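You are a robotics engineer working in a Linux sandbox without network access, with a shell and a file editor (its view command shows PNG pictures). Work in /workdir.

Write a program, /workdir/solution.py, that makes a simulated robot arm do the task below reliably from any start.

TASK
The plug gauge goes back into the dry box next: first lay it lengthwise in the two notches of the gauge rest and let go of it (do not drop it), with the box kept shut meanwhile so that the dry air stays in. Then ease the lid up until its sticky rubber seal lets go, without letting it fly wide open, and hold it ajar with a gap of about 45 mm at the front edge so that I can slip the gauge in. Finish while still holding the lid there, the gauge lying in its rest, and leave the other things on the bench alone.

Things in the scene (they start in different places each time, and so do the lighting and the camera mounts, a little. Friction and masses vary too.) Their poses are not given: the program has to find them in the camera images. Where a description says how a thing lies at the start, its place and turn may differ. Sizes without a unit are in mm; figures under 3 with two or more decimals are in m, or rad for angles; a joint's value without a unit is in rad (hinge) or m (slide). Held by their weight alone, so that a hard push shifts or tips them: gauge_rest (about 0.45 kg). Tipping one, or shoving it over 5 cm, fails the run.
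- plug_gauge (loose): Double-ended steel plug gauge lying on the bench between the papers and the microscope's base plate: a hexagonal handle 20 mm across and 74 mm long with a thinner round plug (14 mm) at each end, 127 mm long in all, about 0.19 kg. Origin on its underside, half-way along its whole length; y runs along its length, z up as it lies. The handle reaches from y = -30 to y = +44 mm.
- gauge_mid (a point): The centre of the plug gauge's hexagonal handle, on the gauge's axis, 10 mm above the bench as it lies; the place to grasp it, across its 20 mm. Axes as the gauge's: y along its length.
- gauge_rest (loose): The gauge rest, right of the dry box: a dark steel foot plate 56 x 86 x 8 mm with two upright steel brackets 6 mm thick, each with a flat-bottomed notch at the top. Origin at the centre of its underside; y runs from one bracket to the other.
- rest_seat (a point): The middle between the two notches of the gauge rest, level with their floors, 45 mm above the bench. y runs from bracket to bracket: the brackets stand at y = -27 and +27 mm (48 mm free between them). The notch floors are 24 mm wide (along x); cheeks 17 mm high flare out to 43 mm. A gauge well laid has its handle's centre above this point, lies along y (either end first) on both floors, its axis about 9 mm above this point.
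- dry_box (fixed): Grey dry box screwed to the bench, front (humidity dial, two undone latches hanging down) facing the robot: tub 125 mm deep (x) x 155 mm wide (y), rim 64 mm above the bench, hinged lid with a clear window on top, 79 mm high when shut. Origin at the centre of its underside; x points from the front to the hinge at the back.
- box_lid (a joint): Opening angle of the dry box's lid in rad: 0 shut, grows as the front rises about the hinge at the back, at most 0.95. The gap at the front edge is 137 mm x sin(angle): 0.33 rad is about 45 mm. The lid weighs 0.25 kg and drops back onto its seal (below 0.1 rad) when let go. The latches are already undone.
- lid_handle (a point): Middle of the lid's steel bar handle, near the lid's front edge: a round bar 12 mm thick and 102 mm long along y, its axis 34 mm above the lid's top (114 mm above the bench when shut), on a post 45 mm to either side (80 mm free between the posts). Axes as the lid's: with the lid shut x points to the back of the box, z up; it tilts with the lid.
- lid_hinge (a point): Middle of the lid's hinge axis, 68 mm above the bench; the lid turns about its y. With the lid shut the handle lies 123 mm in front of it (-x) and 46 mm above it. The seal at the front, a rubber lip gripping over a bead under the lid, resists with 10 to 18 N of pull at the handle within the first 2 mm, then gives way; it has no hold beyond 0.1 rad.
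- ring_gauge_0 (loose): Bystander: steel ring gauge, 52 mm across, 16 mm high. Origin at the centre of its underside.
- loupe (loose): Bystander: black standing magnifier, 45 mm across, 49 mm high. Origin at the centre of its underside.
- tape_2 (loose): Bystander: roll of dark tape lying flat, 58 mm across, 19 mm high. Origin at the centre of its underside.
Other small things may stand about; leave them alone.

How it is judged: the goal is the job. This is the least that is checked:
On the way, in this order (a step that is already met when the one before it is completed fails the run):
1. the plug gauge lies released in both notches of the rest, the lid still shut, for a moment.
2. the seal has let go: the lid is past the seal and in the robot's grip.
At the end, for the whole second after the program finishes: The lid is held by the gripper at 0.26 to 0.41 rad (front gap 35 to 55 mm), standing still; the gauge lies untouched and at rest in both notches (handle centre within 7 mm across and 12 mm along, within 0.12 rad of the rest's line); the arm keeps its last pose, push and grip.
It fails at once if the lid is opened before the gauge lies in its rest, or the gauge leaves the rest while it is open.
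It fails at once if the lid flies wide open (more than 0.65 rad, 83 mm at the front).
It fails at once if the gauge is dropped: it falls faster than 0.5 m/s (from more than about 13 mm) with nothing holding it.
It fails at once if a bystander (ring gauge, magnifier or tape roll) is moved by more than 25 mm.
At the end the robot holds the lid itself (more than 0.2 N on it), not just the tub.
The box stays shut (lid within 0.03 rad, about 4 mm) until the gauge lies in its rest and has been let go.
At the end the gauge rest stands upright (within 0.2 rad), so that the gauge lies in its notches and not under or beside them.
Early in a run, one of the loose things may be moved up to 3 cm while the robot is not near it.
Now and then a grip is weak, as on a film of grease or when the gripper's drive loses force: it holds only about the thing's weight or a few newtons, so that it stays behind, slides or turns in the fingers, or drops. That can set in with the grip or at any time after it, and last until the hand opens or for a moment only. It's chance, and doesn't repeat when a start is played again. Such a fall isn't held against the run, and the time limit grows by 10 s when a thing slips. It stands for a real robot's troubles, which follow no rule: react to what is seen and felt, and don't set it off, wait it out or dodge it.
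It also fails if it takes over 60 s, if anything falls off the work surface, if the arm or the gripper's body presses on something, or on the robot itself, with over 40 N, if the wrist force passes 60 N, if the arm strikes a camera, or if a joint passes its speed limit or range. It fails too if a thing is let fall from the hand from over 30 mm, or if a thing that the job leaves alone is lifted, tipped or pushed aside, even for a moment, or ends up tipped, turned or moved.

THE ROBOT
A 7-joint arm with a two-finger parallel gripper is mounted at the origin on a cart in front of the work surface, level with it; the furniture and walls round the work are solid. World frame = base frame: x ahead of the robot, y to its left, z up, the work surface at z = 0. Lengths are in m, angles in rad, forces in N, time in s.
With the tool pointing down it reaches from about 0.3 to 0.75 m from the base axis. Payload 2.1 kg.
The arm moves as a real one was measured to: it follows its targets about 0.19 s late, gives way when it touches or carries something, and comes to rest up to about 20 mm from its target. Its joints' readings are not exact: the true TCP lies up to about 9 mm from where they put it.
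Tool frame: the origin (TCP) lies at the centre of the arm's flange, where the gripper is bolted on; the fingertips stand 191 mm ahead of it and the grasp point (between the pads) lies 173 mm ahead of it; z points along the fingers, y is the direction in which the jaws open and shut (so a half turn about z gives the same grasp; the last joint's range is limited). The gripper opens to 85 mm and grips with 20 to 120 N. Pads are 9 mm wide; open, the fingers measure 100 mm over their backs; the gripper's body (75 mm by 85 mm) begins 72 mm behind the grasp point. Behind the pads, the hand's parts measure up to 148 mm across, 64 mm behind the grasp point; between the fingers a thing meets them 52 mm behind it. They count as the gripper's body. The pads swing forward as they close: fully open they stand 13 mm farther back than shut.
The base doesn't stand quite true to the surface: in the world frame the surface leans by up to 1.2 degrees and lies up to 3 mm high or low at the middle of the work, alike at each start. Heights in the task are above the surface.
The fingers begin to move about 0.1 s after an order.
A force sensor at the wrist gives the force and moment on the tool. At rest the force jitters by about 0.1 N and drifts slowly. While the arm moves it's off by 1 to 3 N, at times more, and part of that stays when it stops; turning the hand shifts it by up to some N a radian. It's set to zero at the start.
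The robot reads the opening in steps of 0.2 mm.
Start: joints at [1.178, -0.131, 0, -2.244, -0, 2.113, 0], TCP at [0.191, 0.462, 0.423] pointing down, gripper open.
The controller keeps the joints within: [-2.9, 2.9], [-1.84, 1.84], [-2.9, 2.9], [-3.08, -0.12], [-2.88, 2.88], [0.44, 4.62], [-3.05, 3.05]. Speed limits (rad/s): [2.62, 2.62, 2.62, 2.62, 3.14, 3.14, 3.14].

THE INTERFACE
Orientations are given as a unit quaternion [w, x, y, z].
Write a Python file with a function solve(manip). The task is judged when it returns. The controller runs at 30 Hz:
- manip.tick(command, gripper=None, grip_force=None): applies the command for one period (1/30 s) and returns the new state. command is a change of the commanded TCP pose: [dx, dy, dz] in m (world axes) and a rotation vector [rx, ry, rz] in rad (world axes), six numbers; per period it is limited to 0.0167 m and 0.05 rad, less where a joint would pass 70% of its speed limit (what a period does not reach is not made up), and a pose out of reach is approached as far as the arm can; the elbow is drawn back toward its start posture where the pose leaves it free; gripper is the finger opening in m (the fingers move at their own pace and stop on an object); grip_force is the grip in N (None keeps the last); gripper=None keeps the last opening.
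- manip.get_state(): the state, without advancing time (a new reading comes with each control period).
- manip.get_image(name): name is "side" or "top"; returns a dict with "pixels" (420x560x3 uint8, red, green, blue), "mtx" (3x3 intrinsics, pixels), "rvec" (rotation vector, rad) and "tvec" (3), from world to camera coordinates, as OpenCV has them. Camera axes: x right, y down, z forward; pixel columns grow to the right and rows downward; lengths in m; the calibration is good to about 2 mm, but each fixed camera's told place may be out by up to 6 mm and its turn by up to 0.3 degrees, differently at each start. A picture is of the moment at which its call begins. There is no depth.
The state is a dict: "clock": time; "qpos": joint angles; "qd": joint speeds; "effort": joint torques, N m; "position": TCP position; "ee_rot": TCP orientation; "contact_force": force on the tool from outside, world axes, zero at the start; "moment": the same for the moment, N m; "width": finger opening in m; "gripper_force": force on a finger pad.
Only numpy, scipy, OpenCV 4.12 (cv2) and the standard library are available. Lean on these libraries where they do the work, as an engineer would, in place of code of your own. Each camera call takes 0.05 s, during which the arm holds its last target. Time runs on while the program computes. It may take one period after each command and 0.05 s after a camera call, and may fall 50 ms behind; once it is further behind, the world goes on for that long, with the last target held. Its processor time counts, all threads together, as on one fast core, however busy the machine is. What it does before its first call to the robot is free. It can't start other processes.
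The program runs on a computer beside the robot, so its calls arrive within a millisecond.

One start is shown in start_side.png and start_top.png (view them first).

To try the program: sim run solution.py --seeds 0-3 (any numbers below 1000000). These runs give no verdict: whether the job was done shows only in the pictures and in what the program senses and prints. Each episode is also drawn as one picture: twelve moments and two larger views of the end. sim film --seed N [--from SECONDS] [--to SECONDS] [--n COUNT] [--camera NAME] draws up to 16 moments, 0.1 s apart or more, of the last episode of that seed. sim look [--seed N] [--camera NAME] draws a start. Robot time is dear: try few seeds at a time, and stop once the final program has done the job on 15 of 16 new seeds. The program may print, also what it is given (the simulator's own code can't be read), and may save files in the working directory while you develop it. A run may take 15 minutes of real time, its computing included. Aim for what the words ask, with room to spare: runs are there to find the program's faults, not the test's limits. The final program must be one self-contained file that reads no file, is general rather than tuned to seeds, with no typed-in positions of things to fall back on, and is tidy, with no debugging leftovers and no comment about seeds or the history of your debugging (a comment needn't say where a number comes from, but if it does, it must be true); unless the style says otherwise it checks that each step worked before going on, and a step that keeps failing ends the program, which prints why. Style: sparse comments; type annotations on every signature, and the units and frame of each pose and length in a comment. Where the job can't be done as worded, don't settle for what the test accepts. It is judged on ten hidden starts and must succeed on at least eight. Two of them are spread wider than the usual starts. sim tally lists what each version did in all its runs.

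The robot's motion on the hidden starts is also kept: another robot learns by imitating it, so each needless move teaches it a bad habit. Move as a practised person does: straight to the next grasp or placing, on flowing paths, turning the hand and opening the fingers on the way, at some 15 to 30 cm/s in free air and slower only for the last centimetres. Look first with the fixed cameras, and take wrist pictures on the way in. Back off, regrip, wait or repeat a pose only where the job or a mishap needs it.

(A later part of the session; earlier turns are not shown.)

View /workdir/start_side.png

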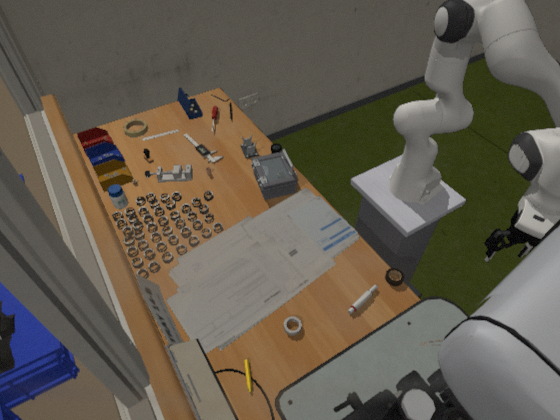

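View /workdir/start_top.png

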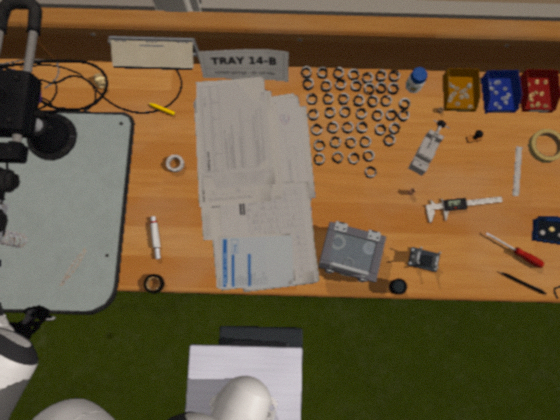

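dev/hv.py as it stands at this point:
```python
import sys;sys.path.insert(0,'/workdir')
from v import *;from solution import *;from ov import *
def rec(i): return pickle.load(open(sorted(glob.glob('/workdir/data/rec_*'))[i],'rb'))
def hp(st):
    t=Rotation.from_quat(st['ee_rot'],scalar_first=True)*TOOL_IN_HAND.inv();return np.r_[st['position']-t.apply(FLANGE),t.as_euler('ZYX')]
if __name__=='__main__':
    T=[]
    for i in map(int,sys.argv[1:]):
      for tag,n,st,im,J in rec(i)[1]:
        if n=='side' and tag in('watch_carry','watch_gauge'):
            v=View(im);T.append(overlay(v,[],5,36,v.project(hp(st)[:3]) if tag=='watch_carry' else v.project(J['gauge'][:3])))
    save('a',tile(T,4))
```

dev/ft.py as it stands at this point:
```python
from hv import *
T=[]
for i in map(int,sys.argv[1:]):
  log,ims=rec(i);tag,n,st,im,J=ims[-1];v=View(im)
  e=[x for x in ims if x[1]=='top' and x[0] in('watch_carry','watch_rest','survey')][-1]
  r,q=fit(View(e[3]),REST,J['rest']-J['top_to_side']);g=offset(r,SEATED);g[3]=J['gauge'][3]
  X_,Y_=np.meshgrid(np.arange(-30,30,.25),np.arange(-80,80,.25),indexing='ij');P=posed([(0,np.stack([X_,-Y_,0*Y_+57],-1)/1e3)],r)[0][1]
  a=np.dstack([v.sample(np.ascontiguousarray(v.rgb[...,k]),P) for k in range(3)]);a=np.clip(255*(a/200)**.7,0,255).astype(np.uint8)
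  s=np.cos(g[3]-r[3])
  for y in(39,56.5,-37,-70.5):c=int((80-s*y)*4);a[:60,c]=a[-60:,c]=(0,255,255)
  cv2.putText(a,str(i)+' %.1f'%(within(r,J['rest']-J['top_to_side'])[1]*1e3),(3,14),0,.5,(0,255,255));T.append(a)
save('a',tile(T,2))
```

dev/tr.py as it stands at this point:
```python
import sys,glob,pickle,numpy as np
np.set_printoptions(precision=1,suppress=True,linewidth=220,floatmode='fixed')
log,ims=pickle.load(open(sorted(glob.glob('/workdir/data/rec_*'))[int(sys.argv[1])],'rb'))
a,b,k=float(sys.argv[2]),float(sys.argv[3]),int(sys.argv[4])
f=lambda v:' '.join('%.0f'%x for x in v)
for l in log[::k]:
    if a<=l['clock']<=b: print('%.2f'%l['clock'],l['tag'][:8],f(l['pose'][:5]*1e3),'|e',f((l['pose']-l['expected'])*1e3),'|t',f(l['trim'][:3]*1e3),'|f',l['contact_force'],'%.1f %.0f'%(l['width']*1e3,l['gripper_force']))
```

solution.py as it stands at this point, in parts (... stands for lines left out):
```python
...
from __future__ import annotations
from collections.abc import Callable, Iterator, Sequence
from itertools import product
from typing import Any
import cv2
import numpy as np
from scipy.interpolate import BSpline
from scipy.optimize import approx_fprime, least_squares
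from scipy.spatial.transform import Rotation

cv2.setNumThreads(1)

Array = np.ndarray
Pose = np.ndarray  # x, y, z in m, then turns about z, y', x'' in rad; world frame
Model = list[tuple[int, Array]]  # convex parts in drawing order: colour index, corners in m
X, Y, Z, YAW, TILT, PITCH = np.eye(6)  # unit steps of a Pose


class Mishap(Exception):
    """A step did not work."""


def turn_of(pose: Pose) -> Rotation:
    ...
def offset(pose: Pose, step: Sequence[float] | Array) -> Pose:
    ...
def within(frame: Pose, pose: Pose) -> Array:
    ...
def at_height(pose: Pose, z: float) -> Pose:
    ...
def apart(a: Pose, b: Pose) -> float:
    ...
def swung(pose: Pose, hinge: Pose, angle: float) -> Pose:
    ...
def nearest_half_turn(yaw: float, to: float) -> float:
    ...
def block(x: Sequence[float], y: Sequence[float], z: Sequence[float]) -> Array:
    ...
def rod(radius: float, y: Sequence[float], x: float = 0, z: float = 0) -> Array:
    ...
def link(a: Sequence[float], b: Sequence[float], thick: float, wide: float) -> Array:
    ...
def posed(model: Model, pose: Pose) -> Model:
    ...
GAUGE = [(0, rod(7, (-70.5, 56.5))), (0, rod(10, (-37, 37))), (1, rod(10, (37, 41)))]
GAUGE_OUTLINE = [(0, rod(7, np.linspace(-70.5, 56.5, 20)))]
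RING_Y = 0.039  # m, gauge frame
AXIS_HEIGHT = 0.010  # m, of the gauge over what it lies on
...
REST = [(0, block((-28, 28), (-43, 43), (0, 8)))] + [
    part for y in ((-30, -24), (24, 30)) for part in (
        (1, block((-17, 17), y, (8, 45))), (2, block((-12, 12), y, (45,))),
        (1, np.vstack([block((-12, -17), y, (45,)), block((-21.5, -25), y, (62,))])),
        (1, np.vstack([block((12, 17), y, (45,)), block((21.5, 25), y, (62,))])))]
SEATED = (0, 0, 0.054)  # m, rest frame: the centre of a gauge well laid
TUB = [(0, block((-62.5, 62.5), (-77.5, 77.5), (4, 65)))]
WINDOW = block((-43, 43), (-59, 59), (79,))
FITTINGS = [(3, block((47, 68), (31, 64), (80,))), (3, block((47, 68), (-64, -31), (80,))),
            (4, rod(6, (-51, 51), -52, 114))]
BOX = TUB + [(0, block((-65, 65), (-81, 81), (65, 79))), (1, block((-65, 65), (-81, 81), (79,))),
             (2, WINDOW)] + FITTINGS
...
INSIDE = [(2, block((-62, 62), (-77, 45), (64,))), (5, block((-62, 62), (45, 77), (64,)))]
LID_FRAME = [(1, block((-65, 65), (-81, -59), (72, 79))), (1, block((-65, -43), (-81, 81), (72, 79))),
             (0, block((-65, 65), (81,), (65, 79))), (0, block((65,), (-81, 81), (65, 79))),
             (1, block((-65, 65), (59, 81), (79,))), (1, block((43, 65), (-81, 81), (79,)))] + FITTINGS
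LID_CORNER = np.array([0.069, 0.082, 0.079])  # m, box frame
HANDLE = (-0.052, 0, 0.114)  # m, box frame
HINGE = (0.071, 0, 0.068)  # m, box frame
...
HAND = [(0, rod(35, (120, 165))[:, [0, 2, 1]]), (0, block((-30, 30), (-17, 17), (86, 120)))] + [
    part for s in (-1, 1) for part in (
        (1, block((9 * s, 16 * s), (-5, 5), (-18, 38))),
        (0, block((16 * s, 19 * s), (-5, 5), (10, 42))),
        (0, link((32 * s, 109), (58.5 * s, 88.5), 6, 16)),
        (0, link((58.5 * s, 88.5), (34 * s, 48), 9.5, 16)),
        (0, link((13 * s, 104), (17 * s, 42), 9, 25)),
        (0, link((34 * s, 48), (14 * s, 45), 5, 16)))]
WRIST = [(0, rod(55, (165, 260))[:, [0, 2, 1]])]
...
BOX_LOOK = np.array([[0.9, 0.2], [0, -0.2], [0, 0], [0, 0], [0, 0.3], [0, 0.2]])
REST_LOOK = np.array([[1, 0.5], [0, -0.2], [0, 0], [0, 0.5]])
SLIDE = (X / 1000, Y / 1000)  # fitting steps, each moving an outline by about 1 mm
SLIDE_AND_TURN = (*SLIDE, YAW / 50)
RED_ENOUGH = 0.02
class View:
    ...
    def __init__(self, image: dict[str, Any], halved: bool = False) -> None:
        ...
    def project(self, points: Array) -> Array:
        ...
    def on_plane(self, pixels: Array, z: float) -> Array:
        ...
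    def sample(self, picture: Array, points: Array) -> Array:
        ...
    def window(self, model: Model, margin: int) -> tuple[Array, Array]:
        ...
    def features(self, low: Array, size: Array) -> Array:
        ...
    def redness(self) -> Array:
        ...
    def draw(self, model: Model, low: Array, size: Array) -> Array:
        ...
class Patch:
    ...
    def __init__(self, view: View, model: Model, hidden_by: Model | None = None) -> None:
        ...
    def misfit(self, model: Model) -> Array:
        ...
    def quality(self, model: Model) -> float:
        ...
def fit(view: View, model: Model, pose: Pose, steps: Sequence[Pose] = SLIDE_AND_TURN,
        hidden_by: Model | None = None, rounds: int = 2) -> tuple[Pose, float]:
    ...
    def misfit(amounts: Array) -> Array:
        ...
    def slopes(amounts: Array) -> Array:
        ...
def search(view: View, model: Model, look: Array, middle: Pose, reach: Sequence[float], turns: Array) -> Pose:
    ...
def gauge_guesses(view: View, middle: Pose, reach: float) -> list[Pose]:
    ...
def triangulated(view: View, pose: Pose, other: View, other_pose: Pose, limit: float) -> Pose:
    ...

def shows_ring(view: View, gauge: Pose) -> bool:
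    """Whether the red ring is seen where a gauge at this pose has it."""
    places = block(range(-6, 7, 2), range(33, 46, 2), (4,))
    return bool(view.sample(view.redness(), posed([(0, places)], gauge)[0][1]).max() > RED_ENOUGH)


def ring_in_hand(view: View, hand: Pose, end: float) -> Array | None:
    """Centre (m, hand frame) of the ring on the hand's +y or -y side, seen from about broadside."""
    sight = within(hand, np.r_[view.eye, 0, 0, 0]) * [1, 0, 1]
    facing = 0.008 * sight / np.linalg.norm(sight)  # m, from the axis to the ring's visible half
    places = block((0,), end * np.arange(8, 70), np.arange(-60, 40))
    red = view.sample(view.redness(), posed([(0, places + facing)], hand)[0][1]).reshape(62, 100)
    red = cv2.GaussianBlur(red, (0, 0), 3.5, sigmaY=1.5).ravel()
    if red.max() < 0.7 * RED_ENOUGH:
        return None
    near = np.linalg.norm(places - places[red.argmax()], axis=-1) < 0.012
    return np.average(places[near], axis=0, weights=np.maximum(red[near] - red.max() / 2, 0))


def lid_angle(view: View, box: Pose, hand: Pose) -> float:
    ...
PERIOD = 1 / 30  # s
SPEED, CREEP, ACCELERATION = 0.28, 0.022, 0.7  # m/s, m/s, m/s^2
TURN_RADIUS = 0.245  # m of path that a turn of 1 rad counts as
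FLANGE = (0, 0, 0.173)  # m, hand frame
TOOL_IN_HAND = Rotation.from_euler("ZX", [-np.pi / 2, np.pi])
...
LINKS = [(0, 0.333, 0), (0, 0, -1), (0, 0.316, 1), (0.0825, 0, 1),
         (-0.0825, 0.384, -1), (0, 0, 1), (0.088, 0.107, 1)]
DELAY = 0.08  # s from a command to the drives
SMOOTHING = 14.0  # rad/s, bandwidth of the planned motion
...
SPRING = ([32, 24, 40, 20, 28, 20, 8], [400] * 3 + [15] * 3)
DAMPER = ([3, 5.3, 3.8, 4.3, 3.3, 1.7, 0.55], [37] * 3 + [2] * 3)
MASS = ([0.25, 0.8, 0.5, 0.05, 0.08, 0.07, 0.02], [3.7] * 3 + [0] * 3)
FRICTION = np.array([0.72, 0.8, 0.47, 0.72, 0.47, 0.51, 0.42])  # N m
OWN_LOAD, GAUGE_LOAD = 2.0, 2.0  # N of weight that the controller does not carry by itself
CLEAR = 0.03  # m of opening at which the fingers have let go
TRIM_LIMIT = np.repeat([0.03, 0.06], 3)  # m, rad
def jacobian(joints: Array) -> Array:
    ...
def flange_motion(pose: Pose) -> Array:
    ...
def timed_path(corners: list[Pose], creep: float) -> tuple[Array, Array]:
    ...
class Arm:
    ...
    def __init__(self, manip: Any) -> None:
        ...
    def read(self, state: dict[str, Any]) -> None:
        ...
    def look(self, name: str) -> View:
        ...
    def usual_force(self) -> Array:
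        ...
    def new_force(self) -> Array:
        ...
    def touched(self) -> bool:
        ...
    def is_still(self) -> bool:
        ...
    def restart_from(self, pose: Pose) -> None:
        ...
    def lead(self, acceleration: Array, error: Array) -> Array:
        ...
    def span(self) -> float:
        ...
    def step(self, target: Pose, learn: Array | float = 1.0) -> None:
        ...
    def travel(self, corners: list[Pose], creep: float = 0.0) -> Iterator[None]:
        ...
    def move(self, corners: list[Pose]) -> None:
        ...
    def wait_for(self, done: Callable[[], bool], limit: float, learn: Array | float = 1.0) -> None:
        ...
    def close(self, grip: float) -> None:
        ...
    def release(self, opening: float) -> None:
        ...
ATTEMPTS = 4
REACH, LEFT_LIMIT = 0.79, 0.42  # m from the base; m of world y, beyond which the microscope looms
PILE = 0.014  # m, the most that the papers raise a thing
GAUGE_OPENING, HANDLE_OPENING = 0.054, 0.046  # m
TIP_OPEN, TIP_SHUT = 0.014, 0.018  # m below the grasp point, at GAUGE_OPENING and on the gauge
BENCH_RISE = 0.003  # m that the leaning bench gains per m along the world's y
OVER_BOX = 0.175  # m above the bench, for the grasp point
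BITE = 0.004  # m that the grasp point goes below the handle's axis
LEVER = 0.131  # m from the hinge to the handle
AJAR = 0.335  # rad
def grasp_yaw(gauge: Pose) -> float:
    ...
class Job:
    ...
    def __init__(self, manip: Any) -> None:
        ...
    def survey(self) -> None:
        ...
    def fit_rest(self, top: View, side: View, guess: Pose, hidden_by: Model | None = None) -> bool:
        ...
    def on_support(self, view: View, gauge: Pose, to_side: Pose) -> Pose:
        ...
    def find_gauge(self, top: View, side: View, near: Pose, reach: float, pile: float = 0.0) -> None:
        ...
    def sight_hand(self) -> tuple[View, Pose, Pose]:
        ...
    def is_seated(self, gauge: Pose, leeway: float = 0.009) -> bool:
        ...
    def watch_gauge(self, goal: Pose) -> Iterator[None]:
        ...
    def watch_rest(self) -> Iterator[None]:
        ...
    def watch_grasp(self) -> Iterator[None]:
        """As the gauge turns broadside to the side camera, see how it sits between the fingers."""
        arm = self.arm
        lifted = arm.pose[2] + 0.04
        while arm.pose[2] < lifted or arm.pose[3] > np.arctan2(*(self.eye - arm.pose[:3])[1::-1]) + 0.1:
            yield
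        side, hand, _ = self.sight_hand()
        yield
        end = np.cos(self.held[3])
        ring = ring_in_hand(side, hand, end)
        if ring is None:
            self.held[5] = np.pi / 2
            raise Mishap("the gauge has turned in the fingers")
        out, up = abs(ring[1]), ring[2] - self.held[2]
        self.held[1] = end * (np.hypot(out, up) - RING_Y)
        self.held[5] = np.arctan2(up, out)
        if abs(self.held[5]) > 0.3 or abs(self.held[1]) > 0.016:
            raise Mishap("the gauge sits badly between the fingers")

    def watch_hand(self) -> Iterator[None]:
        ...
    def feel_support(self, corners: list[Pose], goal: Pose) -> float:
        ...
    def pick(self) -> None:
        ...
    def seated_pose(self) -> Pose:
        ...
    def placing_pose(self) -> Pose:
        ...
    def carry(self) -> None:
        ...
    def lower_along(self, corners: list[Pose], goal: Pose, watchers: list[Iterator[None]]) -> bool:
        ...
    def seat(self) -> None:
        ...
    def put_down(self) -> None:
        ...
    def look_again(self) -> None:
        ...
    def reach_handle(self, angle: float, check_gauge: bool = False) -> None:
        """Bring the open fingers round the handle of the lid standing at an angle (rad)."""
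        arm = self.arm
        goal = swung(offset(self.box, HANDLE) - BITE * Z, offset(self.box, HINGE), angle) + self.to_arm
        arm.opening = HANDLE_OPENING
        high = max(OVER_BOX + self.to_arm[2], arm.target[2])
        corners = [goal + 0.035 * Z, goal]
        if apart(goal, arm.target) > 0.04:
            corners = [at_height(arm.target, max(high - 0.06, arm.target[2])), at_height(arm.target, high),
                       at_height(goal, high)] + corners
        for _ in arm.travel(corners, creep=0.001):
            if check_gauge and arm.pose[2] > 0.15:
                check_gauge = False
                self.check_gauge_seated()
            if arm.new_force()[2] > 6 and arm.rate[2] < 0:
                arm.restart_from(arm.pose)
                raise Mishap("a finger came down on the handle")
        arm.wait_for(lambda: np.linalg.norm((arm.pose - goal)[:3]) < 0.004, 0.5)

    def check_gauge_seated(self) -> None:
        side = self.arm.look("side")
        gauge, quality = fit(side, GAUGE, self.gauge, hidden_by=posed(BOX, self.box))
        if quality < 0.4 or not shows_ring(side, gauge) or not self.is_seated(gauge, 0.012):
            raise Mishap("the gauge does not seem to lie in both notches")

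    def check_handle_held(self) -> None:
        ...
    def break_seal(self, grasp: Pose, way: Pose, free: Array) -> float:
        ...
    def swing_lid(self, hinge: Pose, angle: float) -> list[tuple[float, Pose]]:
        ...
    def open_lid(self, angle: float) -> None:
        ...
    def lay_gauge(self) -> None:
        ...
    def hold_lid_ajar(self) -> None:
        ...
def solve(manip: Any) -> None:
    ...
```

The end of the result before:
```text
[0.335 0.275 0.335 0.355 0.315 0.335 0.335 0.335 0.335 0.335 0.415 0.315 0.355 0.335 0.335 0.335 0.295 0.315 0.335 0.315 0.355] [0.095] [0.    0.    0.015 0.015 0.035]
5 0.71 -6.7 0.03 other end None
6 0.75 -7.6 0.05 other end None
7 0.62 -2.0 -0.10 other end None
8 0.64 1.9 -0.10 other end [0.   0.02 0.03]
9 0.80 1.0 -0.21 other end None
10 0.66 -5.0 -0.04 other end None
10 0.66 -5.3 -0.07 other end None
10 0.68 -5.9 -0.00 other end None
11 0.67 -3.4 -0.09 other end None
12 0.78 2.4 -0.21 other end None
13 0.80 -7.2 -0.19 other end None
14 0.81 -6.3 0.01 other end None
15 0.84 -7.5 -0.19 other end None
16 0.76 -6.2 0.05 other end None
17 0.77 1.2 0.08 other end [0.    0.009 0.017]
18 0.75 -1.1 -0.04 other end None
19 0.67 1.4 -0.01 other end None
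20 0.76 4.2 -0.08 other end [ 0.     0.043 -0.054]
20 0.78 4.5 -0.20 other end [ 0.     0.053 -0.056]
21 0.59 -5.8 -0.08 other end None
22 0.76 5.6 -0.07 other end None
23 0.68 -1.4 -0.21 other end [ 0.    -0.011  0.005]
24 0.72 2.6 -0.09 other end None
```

```bash
cd /workdir && sed -i 's/abs(self.held\[5\]) > 0.3 or/abs(self.held[5]) > 0.4 or/' solution.py && python - <<'E'
import ast,re
s=open('solution.py').read();t=ast.parse(s)
names=set(re.findall(r'\b[A-Z][A-Z_]+\b',s))
print([n for n in names if len(re.findall(r'\b'+n+r'\b',s))<2])
for f in ast.walk(t):
    if isinstance(f,ast.FunctionDef):
        if f.returns is None or any(a.annotation is None and a.arg!='self' for a in f.args.args):print('ann',f.name)
        if len(re.findall(r'\b'+f.name+r'\b',s))<2:print('unused',f.name)
print(max(map(len,s.splitlines())),len(s.splitlines()))
E
sim run dev/rec.py --seeds 21-22
```

```text
['INTER_LINEAR', 'PITCH', 'TM_CCOEFF_NORMED', 'XZ', 'ZX', 'SI', 'INTER_AREA']
115 957
seed 21: ran (18.38 s, 0.23 s of it while the program computed)
  peaks (forces smoothed over 0.04 s; joint_speed as a share of its limit): {'wrist_N': 12.72, 'joint_speed': 0.31}
  printed:
    10.2 s: the gauge does not seem to lie in both notches; looking again.
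    0.0 survey t=0.33 box 476.0 -335.6 -206.9 rest 454.2 -525.6 -343.2 gauge 587.4 202.4 5037.6 t2s -11.3 -1.6
    4.2 pick gauge 587.4 202.4 10.0 5037.6 z 4.7 w 18.4
    8.4 carry rest 475.0 -527.6 -364.7 held 0.8 -8.5 3141.6 -76.2 to_arm 5.3 -7.2 4.7 off 0.8 0.7 5.5 0.3 f [0.  0.  2.5]
    12.0 look_again 474.1 -531.7 54.0 2756.1
    12.0 is_seated True 0.8 -4.2 0.0 -9.9
    16.6 swing_lid by 0.26 tilt 0.297 min fz -2.8
    16.6 lid_angle 0.33
    end 16.6
seed 22: ran (14.72 s, 0.23 s of it while the program computed)
  peaks (forces smoothed over 0.04 s; joint_speed as a share of its limit): {'wrist_N': 13.26, 'joint_speed': 0.33}
  printed:
    0.0 survey t=0.33 box 510.0 -263.4 71.5 rest 504.4 -431.9 315.5 gauge 484.9 213.5 4300.0 t2s -1.6 1.2
    3.8 pick gauge 484.9 213.5 10.0 4300.0 z 5.0 w 18.4
    8.1 carry rest 504.4 -431.9 315.5 held -4.9 -8.7 3141.6 -112.0 to_arm 3.7 -4.8 5.0 off 0.3 0.8 -0.2 2.1 f [-0.9  0.8  3.8]
    9.0 is_seated True 1.7 0.4 0.0 7.0
    12.9 swing_lid by 0.26 tilt 0.297 min fz -1.8
    12.9 lid_angle 0.29
    end 13.0
seed 21 drawn, picture: /workdir/pics/film_61_21.png
seed 22 drawn, picture: /workdir/pics/film_61_22.png
2 run
```

```bash
cd /workdir/dev && cat > c1.py <<'E'
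from hv import *
T=[]
N=len(glob.glob('/workdir/data/rec_*'))
for i in range(5,N):
  log,ims=rec(i)
  for tag,n,st,im,J in ims:
    if tag=='check_gauge_seated':
      v=View(im);g,q=fit(v,GAUGE,J['gauge'],hidden_by=posed(BOX,J['box']))
      places = block(range(-6, 7, 2), range(33, 46, 2), (4,))
      r=v.sample(v.redness(), posed([(0, places)], g)[0][1]).max()
      print(i,'%.2f %.3f'%(q,r),(1e3*within(offset(J['rest'],SEATED),g)).round(1),round(g[3]-J['gauge'][3],3))
      a=overlay(v,[],4,32,v.project(J['gauge'][:3]));cv2.putText(a,'%d'%i,(3,14),0,.5,(255,255,0));T.append(a)
save('a',tile(T,6))
E
python c1.py
```

View /workdir/pics/a.png

```text
5 0.69 0.064 [-0.8 -5.3  0. ] 0.029
6 0.64 0.051 [1.6 0.  0. ] 0.022
7 0.64 0.078 [-0.5  8.9  0. ] -0.001
8 0.70 0.047 [-0.   4.7  0. ] 0.017
9 0.82 0.064 [ 0.6 -3.5  0. ] -0.017
11 0.66 0.081 [ 1.9 -1.   0. ] -0.018
12 0.79 0.047 [-2.5 -4.1  0. ] -0.072
14 0.71 0.067 [ 1.9 -0.9  0. ] -0.033
15 0.83 0.039 [2.2 1.  0. ] 0.022
16 0.57 0.081 [ 3.4 -0.1  0. ] -0.024
17 0.78 0.044 [-0.8 -3.4  0. ] 0.004
18 0.66 0.024 [0.5 3.4 0. ] -0.021
19 0.57 0.035 [0.2 5.2 0. ] 0.03
20 0.79 0.047 [1.6 3.2 0. ] -0.0
21 0.60 0.058 [ 1.2 -3.   0. ] -0.006
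22 0.78 0.052 [2.8 0.9 0. ] -0.021
23 0.66 0.062 [0.1 0.5 0. ] 0.011
24 0.66 0.031 [-1.4  5.1  0. ] 0.039
25 0.79 0.044 [1.7 0.4 0. ] 0.007
26 0.65 0.009 [0.7 8.9 0. ] -0.023
```

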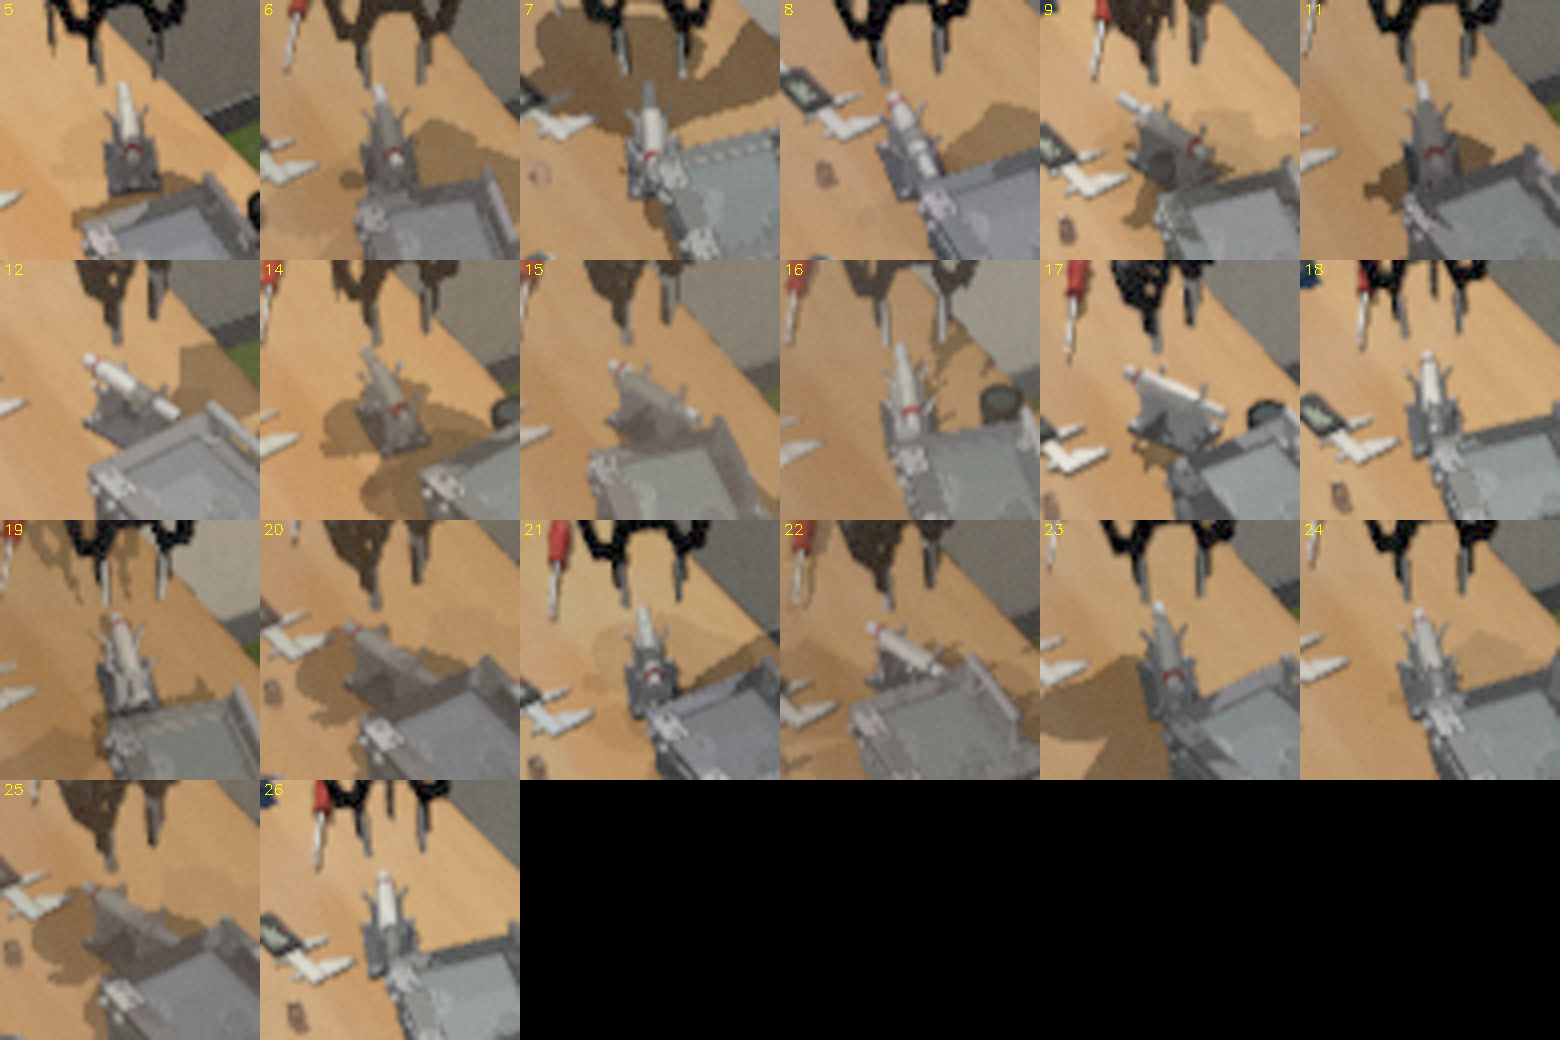

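```bash
cd /workdir/dev && cat > c2.py <<'E'
from hv import *
N=len(glob.glob('/workdir/data/rec_*'))
for i in range(5,N):
  log,ims=rec(i);c=[x for x in ims if x[0]=='check_gauge_seated']
  if not c: continue
  J=c[0][4];s=[x for x in ims if x[0]=='survey' and x[1]=='side'][0];J1=ims[2][4]
  v=View(s[3]);g0=offset(J1['rest'],SEATED);g0[3]=J['gauge'][3]
  g,q=fit(v,GAUGE,g0,hidden_by=posed(BOX,J['box']))
  print(i,'empty %.2f'%q,(1e3*within(offset(J1['rest'],SEATED),g)).round(1),round(g[3]-g0[3],3))
E
python c2.py
```

```text
5 empty 0.66 [-9.1 39.7  0. ] 0.135
6 empty 0.66 [-7.2 11.2  0. ] 0.074
7 empty 0.56 [11.7 16.1  0. ] 0.038
8 empty 0.74 [-0.6  6.3  0. ] 0.093
9 empty 0.76 [-5.6 -0.2  0. ] -0.129
11 empty 0.68 [-7.6 40.7  0. ] 0.325
12 empty 0.67 [-2.2 -2.   0. ] -0.044
14 empty 0.63 [-3.6  5.8  0. ] -0.024
15 empty 0.68 [-5.6  1.6  0. ] -0.087
16 empty 0.64 [-9.4 34.   0. ] 0.062
17 empty 0.67 [-1.6  1.5  0. ] -0.106
18 empty 0.75 [-2.9  8.5  0. ] 0.215
19 empty 0.63 [-1.3  7.3  0. ] 0.108
20 empty 0.65 [-6.6 -1.8  0. ] -0.017
21 empty 0.60 [-7.1 13.6  0. ] 0.154
22 empty 0.65 [-7.2  2.   0. ] 0.016
23 empty 0.71 [-7.5 58.4  0. ] 0.182
24 empty 0.75 [-1.6  7.6  0. ] 0.127
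25 empty 0.66 [-7.6 -3.2  0. ] -0.031
26 empty 0.75 [-3.8  7.3  0. ] 0.188
```

```bash
cd /workdir/dev && cat > c2.py <<'E'
from hv import *
N=len(glob.glob('/workdir/data/rec_*'))
def gain(v,rest,g,box):
  R=posed([(c+2,p) for c,p in REST],rest);G=posed(GAUGE,g)
  P=Patch(v,G,posed(BOX,box));return 1-(1-P.quality(R+G))/(1-P.quality(R))
for i in range(5,N):
  log,ims=rec(i);c=[x for x in ims if x[0]=='check_gauge_seated']
  if not c: continue
  J=c[0][4];s=[x for x in ims if x[0]=='survey' and x[1]=='side'][0];J1=ims[2][4]
  v=View(s[3]);g0=offset(J1['rest'],SEATED);g0[3]=J['gauge'][3]
  g,q=fit(v,GAUGE,g0,hidden_by=posed(BOX,J['box']))
  w=View(c[0][3]);h,q=fit(w,GAUGE,J['gauge'],hidden_by=posed(BOX,J['box']))
  print(i,'empty %.2f %.2f %s'%(gain(v,J1['rest'],g,J['box']),gain(v,J1['rest'],g0,J['box']),shows_ring(v,g)),'full %.2f %.2f'%(gain(w,J['rest'],h,J['box']),gain(w,J['rest'],J['gauge'],J['box'])))
E
python c2.py
```

```text
5 empty -0.64 -2.51 False full 0.69 0.63
6 empty -1.78 -2.57 False full 0.46 0.39
7 empty -1.33 -2.78 False full 0.57 0.47
8 empty -0.48 -0.76 False full 0.53 0.51
9 empty 0.39 -0.05 False full 0.64 0.56
11 empty -0.85 -2.99 False full 0.50 0.45
12 empty 0.37 0.30 False full 0.64 0.51
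14 empty -1.53 -1.85 False full 0.56 0.49
15 empty 0.26 -0.05 False full 0.73 0.71
16 empty -1.66 -2.30 False full 0.56 0.45
17 empty 0.21 0.15 False full 0.58 0.54
18 empty -0.38 -0.71 False full 0.55 0.55
19 empty -0.73 -0.61 False full 0.42 0.41
20 empty 0.25 -0.50 False full 0.72 0.68
21 empty -1.30 -2.03 False full 0.38 0.36
22 empty 0.28 -0.40 False full 0.71 0.61
23 empty -0.18 -2.63 False full 0.52 0.52
24 empty -0.57 -0.86 False full 0.54 0.57
25 empty 0.32 -0.50 False full 0.68 0.64
26 empty -0.37 -0.69 False full 0.51 0.53
```

```bash
cd /workdir && python - <<'E'
s=open('solution.py').read()
def rep(a,b):
    global s
    assert s.count(a)==1,a
    s=s.replace(a,b)
rep('''def ring_in_hand(''','''def covers_rest(view: View, gauge: Pose, rest: Pose, hidden_by: Model) -> bool:
    """Whether the picture is explained much better with the gauge than by the rest alone."""
    drawn, empty = posed(GAUGE, gauge), [(colour + 2, corners) for colour, corners in posed(REST, rest)]
    patch = Patch(view, drawn, hidden_by)
    return bool(1 - patch.quality(empty + drawn) < 0.65 * (1 - patch.quality(empty)))


def ring_in_hand(''')
rep('''        side = self.arm.look("side")
        gauge, quality = fit(side, GAUGE, self.gauge, hidden_by=posed(BOX, self.box))
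        if quality < 0.4 or not shows_ring(side, gauge) or not self.is_seated(gauge, 0.012):
''','''        side, box = self.arm.look("side"), posed(BOX, self.box)
        gauge, quality = fit(side, GAUGE, self.gauge, hidden_by=box)
        seen = quality > 0.4 and (shows_ring(side, gauge) or covers_rest(side, gauge, self.rest, box))
        if not seen or not self.is_seated(gauge, 0.014):  # the side camera sees the gauge nearly end on
''')
rep("X, Y, Z, YAW, TILT, PITCH = np.eye(6)","X, Y, Z, YAW, TILT = np.eye(6)[:5]")
open('solution.py','w').write(s)
E
sim run dev/rec.py --seeds 100-103
```

```text
seed 100: ran (27.53 s, 0.3 s of it while the program computed)
  peaks (forces smoothed over 0.04 s; joint_speed as a share of its limit): {'wrist_N': 13.84, 'joint_speed': 0.39}
  printed:
    4.5 s: the gauge slipped out of the fingers; looking again.
    10.7 s: the gauge slipped out of the fingers; looking again.
    0.0 survey t=0.40 box 421.2 -301.6 -225.0 rest 421.8 -501.6 384.7 gauge 554.8 247.2 1047.0 t2s 4.5 7.9
    4.0 pick gauge 554.8 247.2 10.0 1047.0 z 4.8 w 18.4
    6.5 look_again 552.0 241.5 12.8 1024.2
    10.1 pick gauge 552.0 241.5 12.8 1024.2 z 4.8 w 18.4
    12.6 look_again 547.3 233.4 12.6 1010.6
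    16.3 pick gauge 547.3 233.4 12.6 1010.6 z 4.8 w 18.4
    20.8 carry rest 403.2 -493.1 394.6 held 2.9 -8.3 0.0 -84.1 to_arm -2.4 -2.9 4.8 off 1.1 -0.8 0.3 1.1 f [-1.   0.9  3.5]
    21.8 is_seated True 1.9 -7.0 0.0 1.5
    25.7 swing_lid by 0.26 tilt 0.296 min fz -2.4
    25.7 lid_angle 0.29
    end 25.8
seed 101: ran (15.71 s, 0.28 s of it while the program computed)
  peaks (forces smoothed over 0.04 s; joint_speed as a share of its limit): {'wrist_N': 12.79, 'joint_speed': 0.33}
  printed:
    0.0 survey t=0.38 box 456.3 -307.6 48.0 rest 397.8 -487.5 -108.1 gauge 578.8 218.6 3479.0 t2s 2.1 -3.2
    4.1 pick gauge 578.8 218.6 10.0 3479.0 z 4.8 w 18.4
    9.1 carry rest 397.8 -487.5 -108.1 held 2.5 -8.5 0.0 -44.7 to_arm -1.3 -0.3 4.8 off 1.3 -0.3 0.3 -0.1 f [-0.3  1.   3.9]
    10.0 is_seated True 1.8 -1.1 0.0 -19.4
    13.9 swing_lid by 0.26 tilt 0.297 min fz -0.9
    13.9 lid_angle 0.35
    end 14.0
seed 102: ran (15.62 s, 0.32 s of it while the program computed)
  peaks (forces smoothed over 0.04 s; joint_speed as a share of its limit): {'wrist_N': 13.75, 'joint_speed': 0.38}
  printed:
    0.0 survey t=0.42 box 385.4 -325.5 -94.9 rest 411.4 -528.3 72.9 gauge 612.2 220.4 3071.6 t2s -10.4 -15.0
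    4.2 pick gauge 612.2 220.4 10.0 3071.6 z 4.9 w 18.4
    8.9 carry rest 411.4 -528.3 72.9 held 4.1 -8.3 0.0 -4.4 to_arm 3.1 9.6 4.9 off 1.3 -0.5 0.3 -2.8 f [-0.5  1.2  3.7]
    9.9 is_seated True 2.4 -3.7 0.0 0.7
    13.8 swing_lid by 0.26 tilt 0.294 min fz -1.1
    13.8 lid_angle 0.32
    end 13.9
seed 103: ran (15.55 s, 0.4 s of it while the program computed)
  peaks (forces smoothed over 0.04 s; joint_speed as a share of its limit): {'wrist_N': 13.05, 'joint_speed': 0.43}
  printed:
    0.0 survey t=0.50 box 412.8 -346.6 178.2 rest 442.4 -533.5 151.6 gauge 596.9 208.3 5521.3 t2s -5.5 -10.3
    4.3 pick gauge 596.9 208.3 10.0 5521.3 z 4.7 w 18.6
    8.9 carry rest 457.7 -514.0 154.8 held 3.4 -8.4 3141.6 -270.0 to_arm 4.9 -6.0 4.7 off 0.6 -0.2 0.3 -2.3 f [-0.4  0.7  2.7]
    9.8 is_seated True 2.3 3.3 0.0 19.7
    13.7 swing_lid by 0.26 tilt 0.295 min fz -2.0
    13.7 lid_angle 0.33
    end 13.8
seed 100 drawn, picture: /workdir/pics/film_65_100.png
seed 101 drawn, picture: /workdir/pics/film_65_101.png
seed 102 drawn, picture: /workdir/pics/film_65_102.png
seed 103 drawn, picture: /workdir/pics/film_65_103.png
4 run
```

```bash
cd /workdir/dev && cat tr.py; python - <<'E'
from hv import *
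for i in range(27,31):
  log,ims=rec(i);print(i,log[-1]['clock'])
  if log[-1]['clock']>20:
    for l in log:
      if 3.7<l['clock']<4.6 or 9.9<l['clock']<10.8 or 16.1<l['clock']<16.9: print('%.2f'%l['clock'],l['tag'],'%.1f'%(1e3*l['width']),'%.1f'%l['gripper_force'],(1e3*l['pose'][:3]).round(1),np.round(l['contact_force'],1))
E
python ft.py 27 28 29 30
```

View /workdir/pics/a.png

View /workdir/pics/film_65_100.png

```text
import sys,glob,pickle,numpy as np
np.set_printoptions(precision=1,suppress=True,linewidth=220,floatmode='fixed')
log,ims=pickle.load(open(sorted(glob.glob('/workdir/data/rec_*'))[int(sys.argv[1])],'rb'))
a,b,k=float(sys.argv[2]),float(sys.argv[3]),int(sys.argv[4])
f=lambda v:' '.join('%.0f'%x for x in v)
for l in log[::k]:
    if a<=l['clock']<=b: print('%.2f'%l['clock'],l['tag'][:8],f(l['pose'][:5]*1e3),'|e',f((l['pose']-l['expected'])*1e3),'|t',f(l['trim'][:3]*1e3),'|f',l['contact_force'],'%.1f %.0f'%(l['width']*1e3,l['gripper_force']))
27 14.2167
28 14.15
29 14.3083
30 26.1333
3.73 pick 45.6 0.0 [552.9 243.9  23. ] [-3.4  2.7  0.1]
3.77 pick 40.6 4.8 [552.8 244.2  23.2] [-5.7 -2.9  9.7]
3.80 pick 35.6 0.5 [552.8 244.4  23.4] [-2.6  3.5 -0.1]
3.83 pick 30.7 0.0 [552.5 243.5  24.2] [-3.2  2.2  0.3]
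3.87 pick 25.7 1.9 [553.1 243.6  25.3] [-2.3  5.4 -0.1]
3.90 pick 20.7 5.9 [553.3 243.7  25.8] [-4.   1.2  4.9]
3.93 pick 18.4 51.2 [553.4 244.   26.1] [-2.5  3.3 -1.1]
3.97 pick 18.4 51.2 [553.6 244.2  26.6] [-3.   2.8 -1.5]
4.00 pick 18.4 52.0 [553.6 244.2  26.6] [-4.3  1.3  4.1]
4.03 lower_along 18.4 51.9 [553.5 244.3  26.4] [-3.4  2.4  3.1]
4.07 lower_along 18.4 51.5 [553.4 244.3  26.4] [-3.3  2.6  2.9]
4.10 lower_along 18.4 51.2 [553.4 244.3  26.4] [-2.8  2.7 -0.7]
4.13 lower_along 19.8 26.8 [553.5 244.3  26.4] [-3.3  2.8 -1.7]
4.17 lower_along 20.4 10.7 [553.5 244.3  26.5] [-3.4  2.3 -1.2]
4.20 lower_along 20.7 4.8 [553.5 244.4  26.6] [-3.1  2.7 -0.9]
4.23 lower_along 20.7 4.6 [553.4 244.4  27.1] [-3.2  2.5 -0.7]
4.27 lower_along 20.7 4.5 [553.5 244.4  28. ] [-3.3  2.1 -1.1]
4.30 lower_along 20.7 4.2 [553.4 244.4  29.3] [-3.3  2.7 -0.7]
4.33 lower_along 20.7 3.8 [553.5 244.4  31.5] [-2.7  3.1 -0.5]
4.37 lower_along 20.7 3.2 [553.6 244.3  34.2] [-2.8  2.7 -1.2]
4.40 lower_along 20.5 3.6 [553.8 244.1  37.7] [-2.8  2.9 -1. ]
4.43 lower_along 14.9 0.0 [554.  243.9  42. ] [-2.9  3.6 -1.3]
4.47 lower_along 6.8 0.0 [554.4 243.3  47.1] [-2.1  3.9 -0.5]
4.50 look_again 0.9 0.0 [554.6 242.5  52.9] [-1.8  4.  -0.9]
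4.53 look_again 0.2 0.0 [554.8 241.2  59. ] [-2.8  3.5 -0.4]
4.57 look_again 0.0 0.0 [555.  239.6  65.4] [-2.3  2.7 -0.1]
9.93 pick 35.6 0.0 [550.4 238.   23.3] [-3.4  2.9  0.7]
9.97 pick 30.7 0.0 [550.7 238.3  24. ] [-3.7  2.7  0.4]
10.00 pick 25.7 1.7 [550.9 238.4  24.5] [-4.   1.2  3.8]
10.03 pick 20.7 4.9 [551.1 238.6  24.7] [-5.6 -0.3  4.1]
10.07 pick 18.4 51.0 [551.  238.3  25.1] [-3.   2.5 -0.6]
10.10 pick 18.4 51.0 [551.3 238.1  25.5] [-3.3  2.7 -2.4]
10.13 pick 18.4 51.2 [551.3 238.2  25.6] [-3.4  2.2 -1.9]
10.17 lower_along 18.4 51.3 [551.3 238.   25.4] [-3.3  2.3 -0.6]
10.20 lower_along 18.4 51.3 [551.3 238.   25.4] [-3.6  2.5 -0.9]
10.23 lower_along 18.4 51.2 [551.4 238.   25.5] [-3.5  2.5 -0.8]
10.27 lower_along 18.4 51.0 [551.3 238.   25.5] [-3.4  2.5 -2.3]
10.30 lower_along 18.4 50.9 [551.3 237.9  25.5] [-3.3  2.6 -3. ]
10.33 lower_along 19.2 38.1 [551.1 237.8  25.6] [-3.9  2.5 -2.8]
10.37 lower_along 19.6 27.4 [550.9 237.7  25.9] [-3.3  2.4 -2.6]
10.40 lower_along 19.6 27.0 [550.7 237.6  26.5] [-3.8  2.8 -2.7]
10.43 lower_along 19.6 26.4 [550.5 237.4  27.6] [-3.2  2.4 -2.3]
10.47 lower_along 19.6 25.5 [550.4 237.3  29.3] [-3.5  2.1 -3.3]
10.50 lower_along 19.6 24.2 [550.4 237.2  31.8] [-2.9  1.7 -3.4]
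10.53 lower_along 19.6 22.3 [550.4 237.   35. ] [-3.1  2.8 -2.2]
10.57 lower_along 19.6 18.6 [550.6 236.6  39.1] [-3.3  2.2 -2.7]
10.60 lower_along 19.3 6.3 [550.9 236.   44. ] [-3.5  2.9 -0.5]
10.63 lower_along 11.3 0.0 [551.3 235.2  49.7] [-3.4  3.8 -1.5]
10.67 lower_along 3.2 0.0 [551.7 234.   56.1] [-2.8  3.4 -1.5]
10.70 look_again 0.3 0.0 [552.3 232.4  62.8] [-3.6  3.  -0.6]
10.73 look_again 0.0 0.0 [552.6 230.2  69.7] [-4.5  4.   1.6]
10.77 look_again 0.0 0.0 [552.8 227.4  76.5] [-4.1  2.7  2.1]
16.13 pick 25.7 1.4 [546.9 229.7  24.3] [-3.2  3.   2.4]
16.17 pick 20.7 5.7 [547.1 230.1  24.6] [-4.6  0.8  5.4]
16.20 pick 18.4 51.0 [547.3 230.1  24.9] [-3.3  2.7 -1.2]
16.23 pick 18.4 51.0 [547.5 230.1  25.5] [-3.3  2.7 -1.9]
16.27 pick 18.4 51.8 [547.6 230.1  25.5] [-4.6  3.2  3.1]
16.30 lower_along 18.4 51.3 [547.5 229.9  25.3] [-3.7  3.   0.1]
16.33 lower_along 18.4 51.3 [547.5 229.8  25.3] [-3.6  3.  -0.2]
16.37 lower_along 18.4 51.2 [547.5 229.8  25.3] [-3.1  3.  -0.5]
16.40 lower_along 18.4 51.1 [547.5 229.8  25.3] [-3.   2.7 -2.3]
16.43 lower_along 18.4 51.1 [547.4 229.7  25.4] [-2.8  2.2 -2.2]
16.47 lower_along 18.4 51.1 [547.1 229.4  25.5] [-2.9  2.7 -2.7]
16.50 lower_along 18.4 51.1 [546.7 229.2  25.8] [-3.2  2.8 -2.8]
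16.53 lower_along 18.4 51.1 [546.4 229.   26.4] [-3.2  2.7 -3.3]
16.57 lower_along 18.4 51.1 [546.2 228.7  27.5] [-2.9  2.9 -3.2]
16.60 lower_along 18.4 51.1 [546.  228.5  29.2] [-2.3  3.  -2.8]
16.63 lower_along 18.4 51.1 [545.8 228.3  31.6] [-2.6  3.1 -3.2]
16.67 lower_along 18.4 51.1 [545.8 228.1  34.9] [-3.5  2.6 -2.7]
16.70 lower_along 18.4 51.1 [545.9 227.7  38.9] [-3.6  2.7 -3.3]
16.73 lower_along 18.4 51.1 [546.1 227.1  43.8] [-3.2  3.5 -4. ]
16.77 lower_along 18.4 51.1 [546.4 226.2  49.3] [-3.3  2.7 -2.9]
16.80 lower_along 18.4 51.1 [546.7 224.8  55.5] [-2.3  2.4 -3.3]
16.83 lower_along 18.4 51.1 [547.  222.9  61.7] [-3.2  3.5 -3. ]
16.87 lower_along 18.4 51.1 [547.1 220.6  68.1] [-3.7  4.5 -2.5]
```

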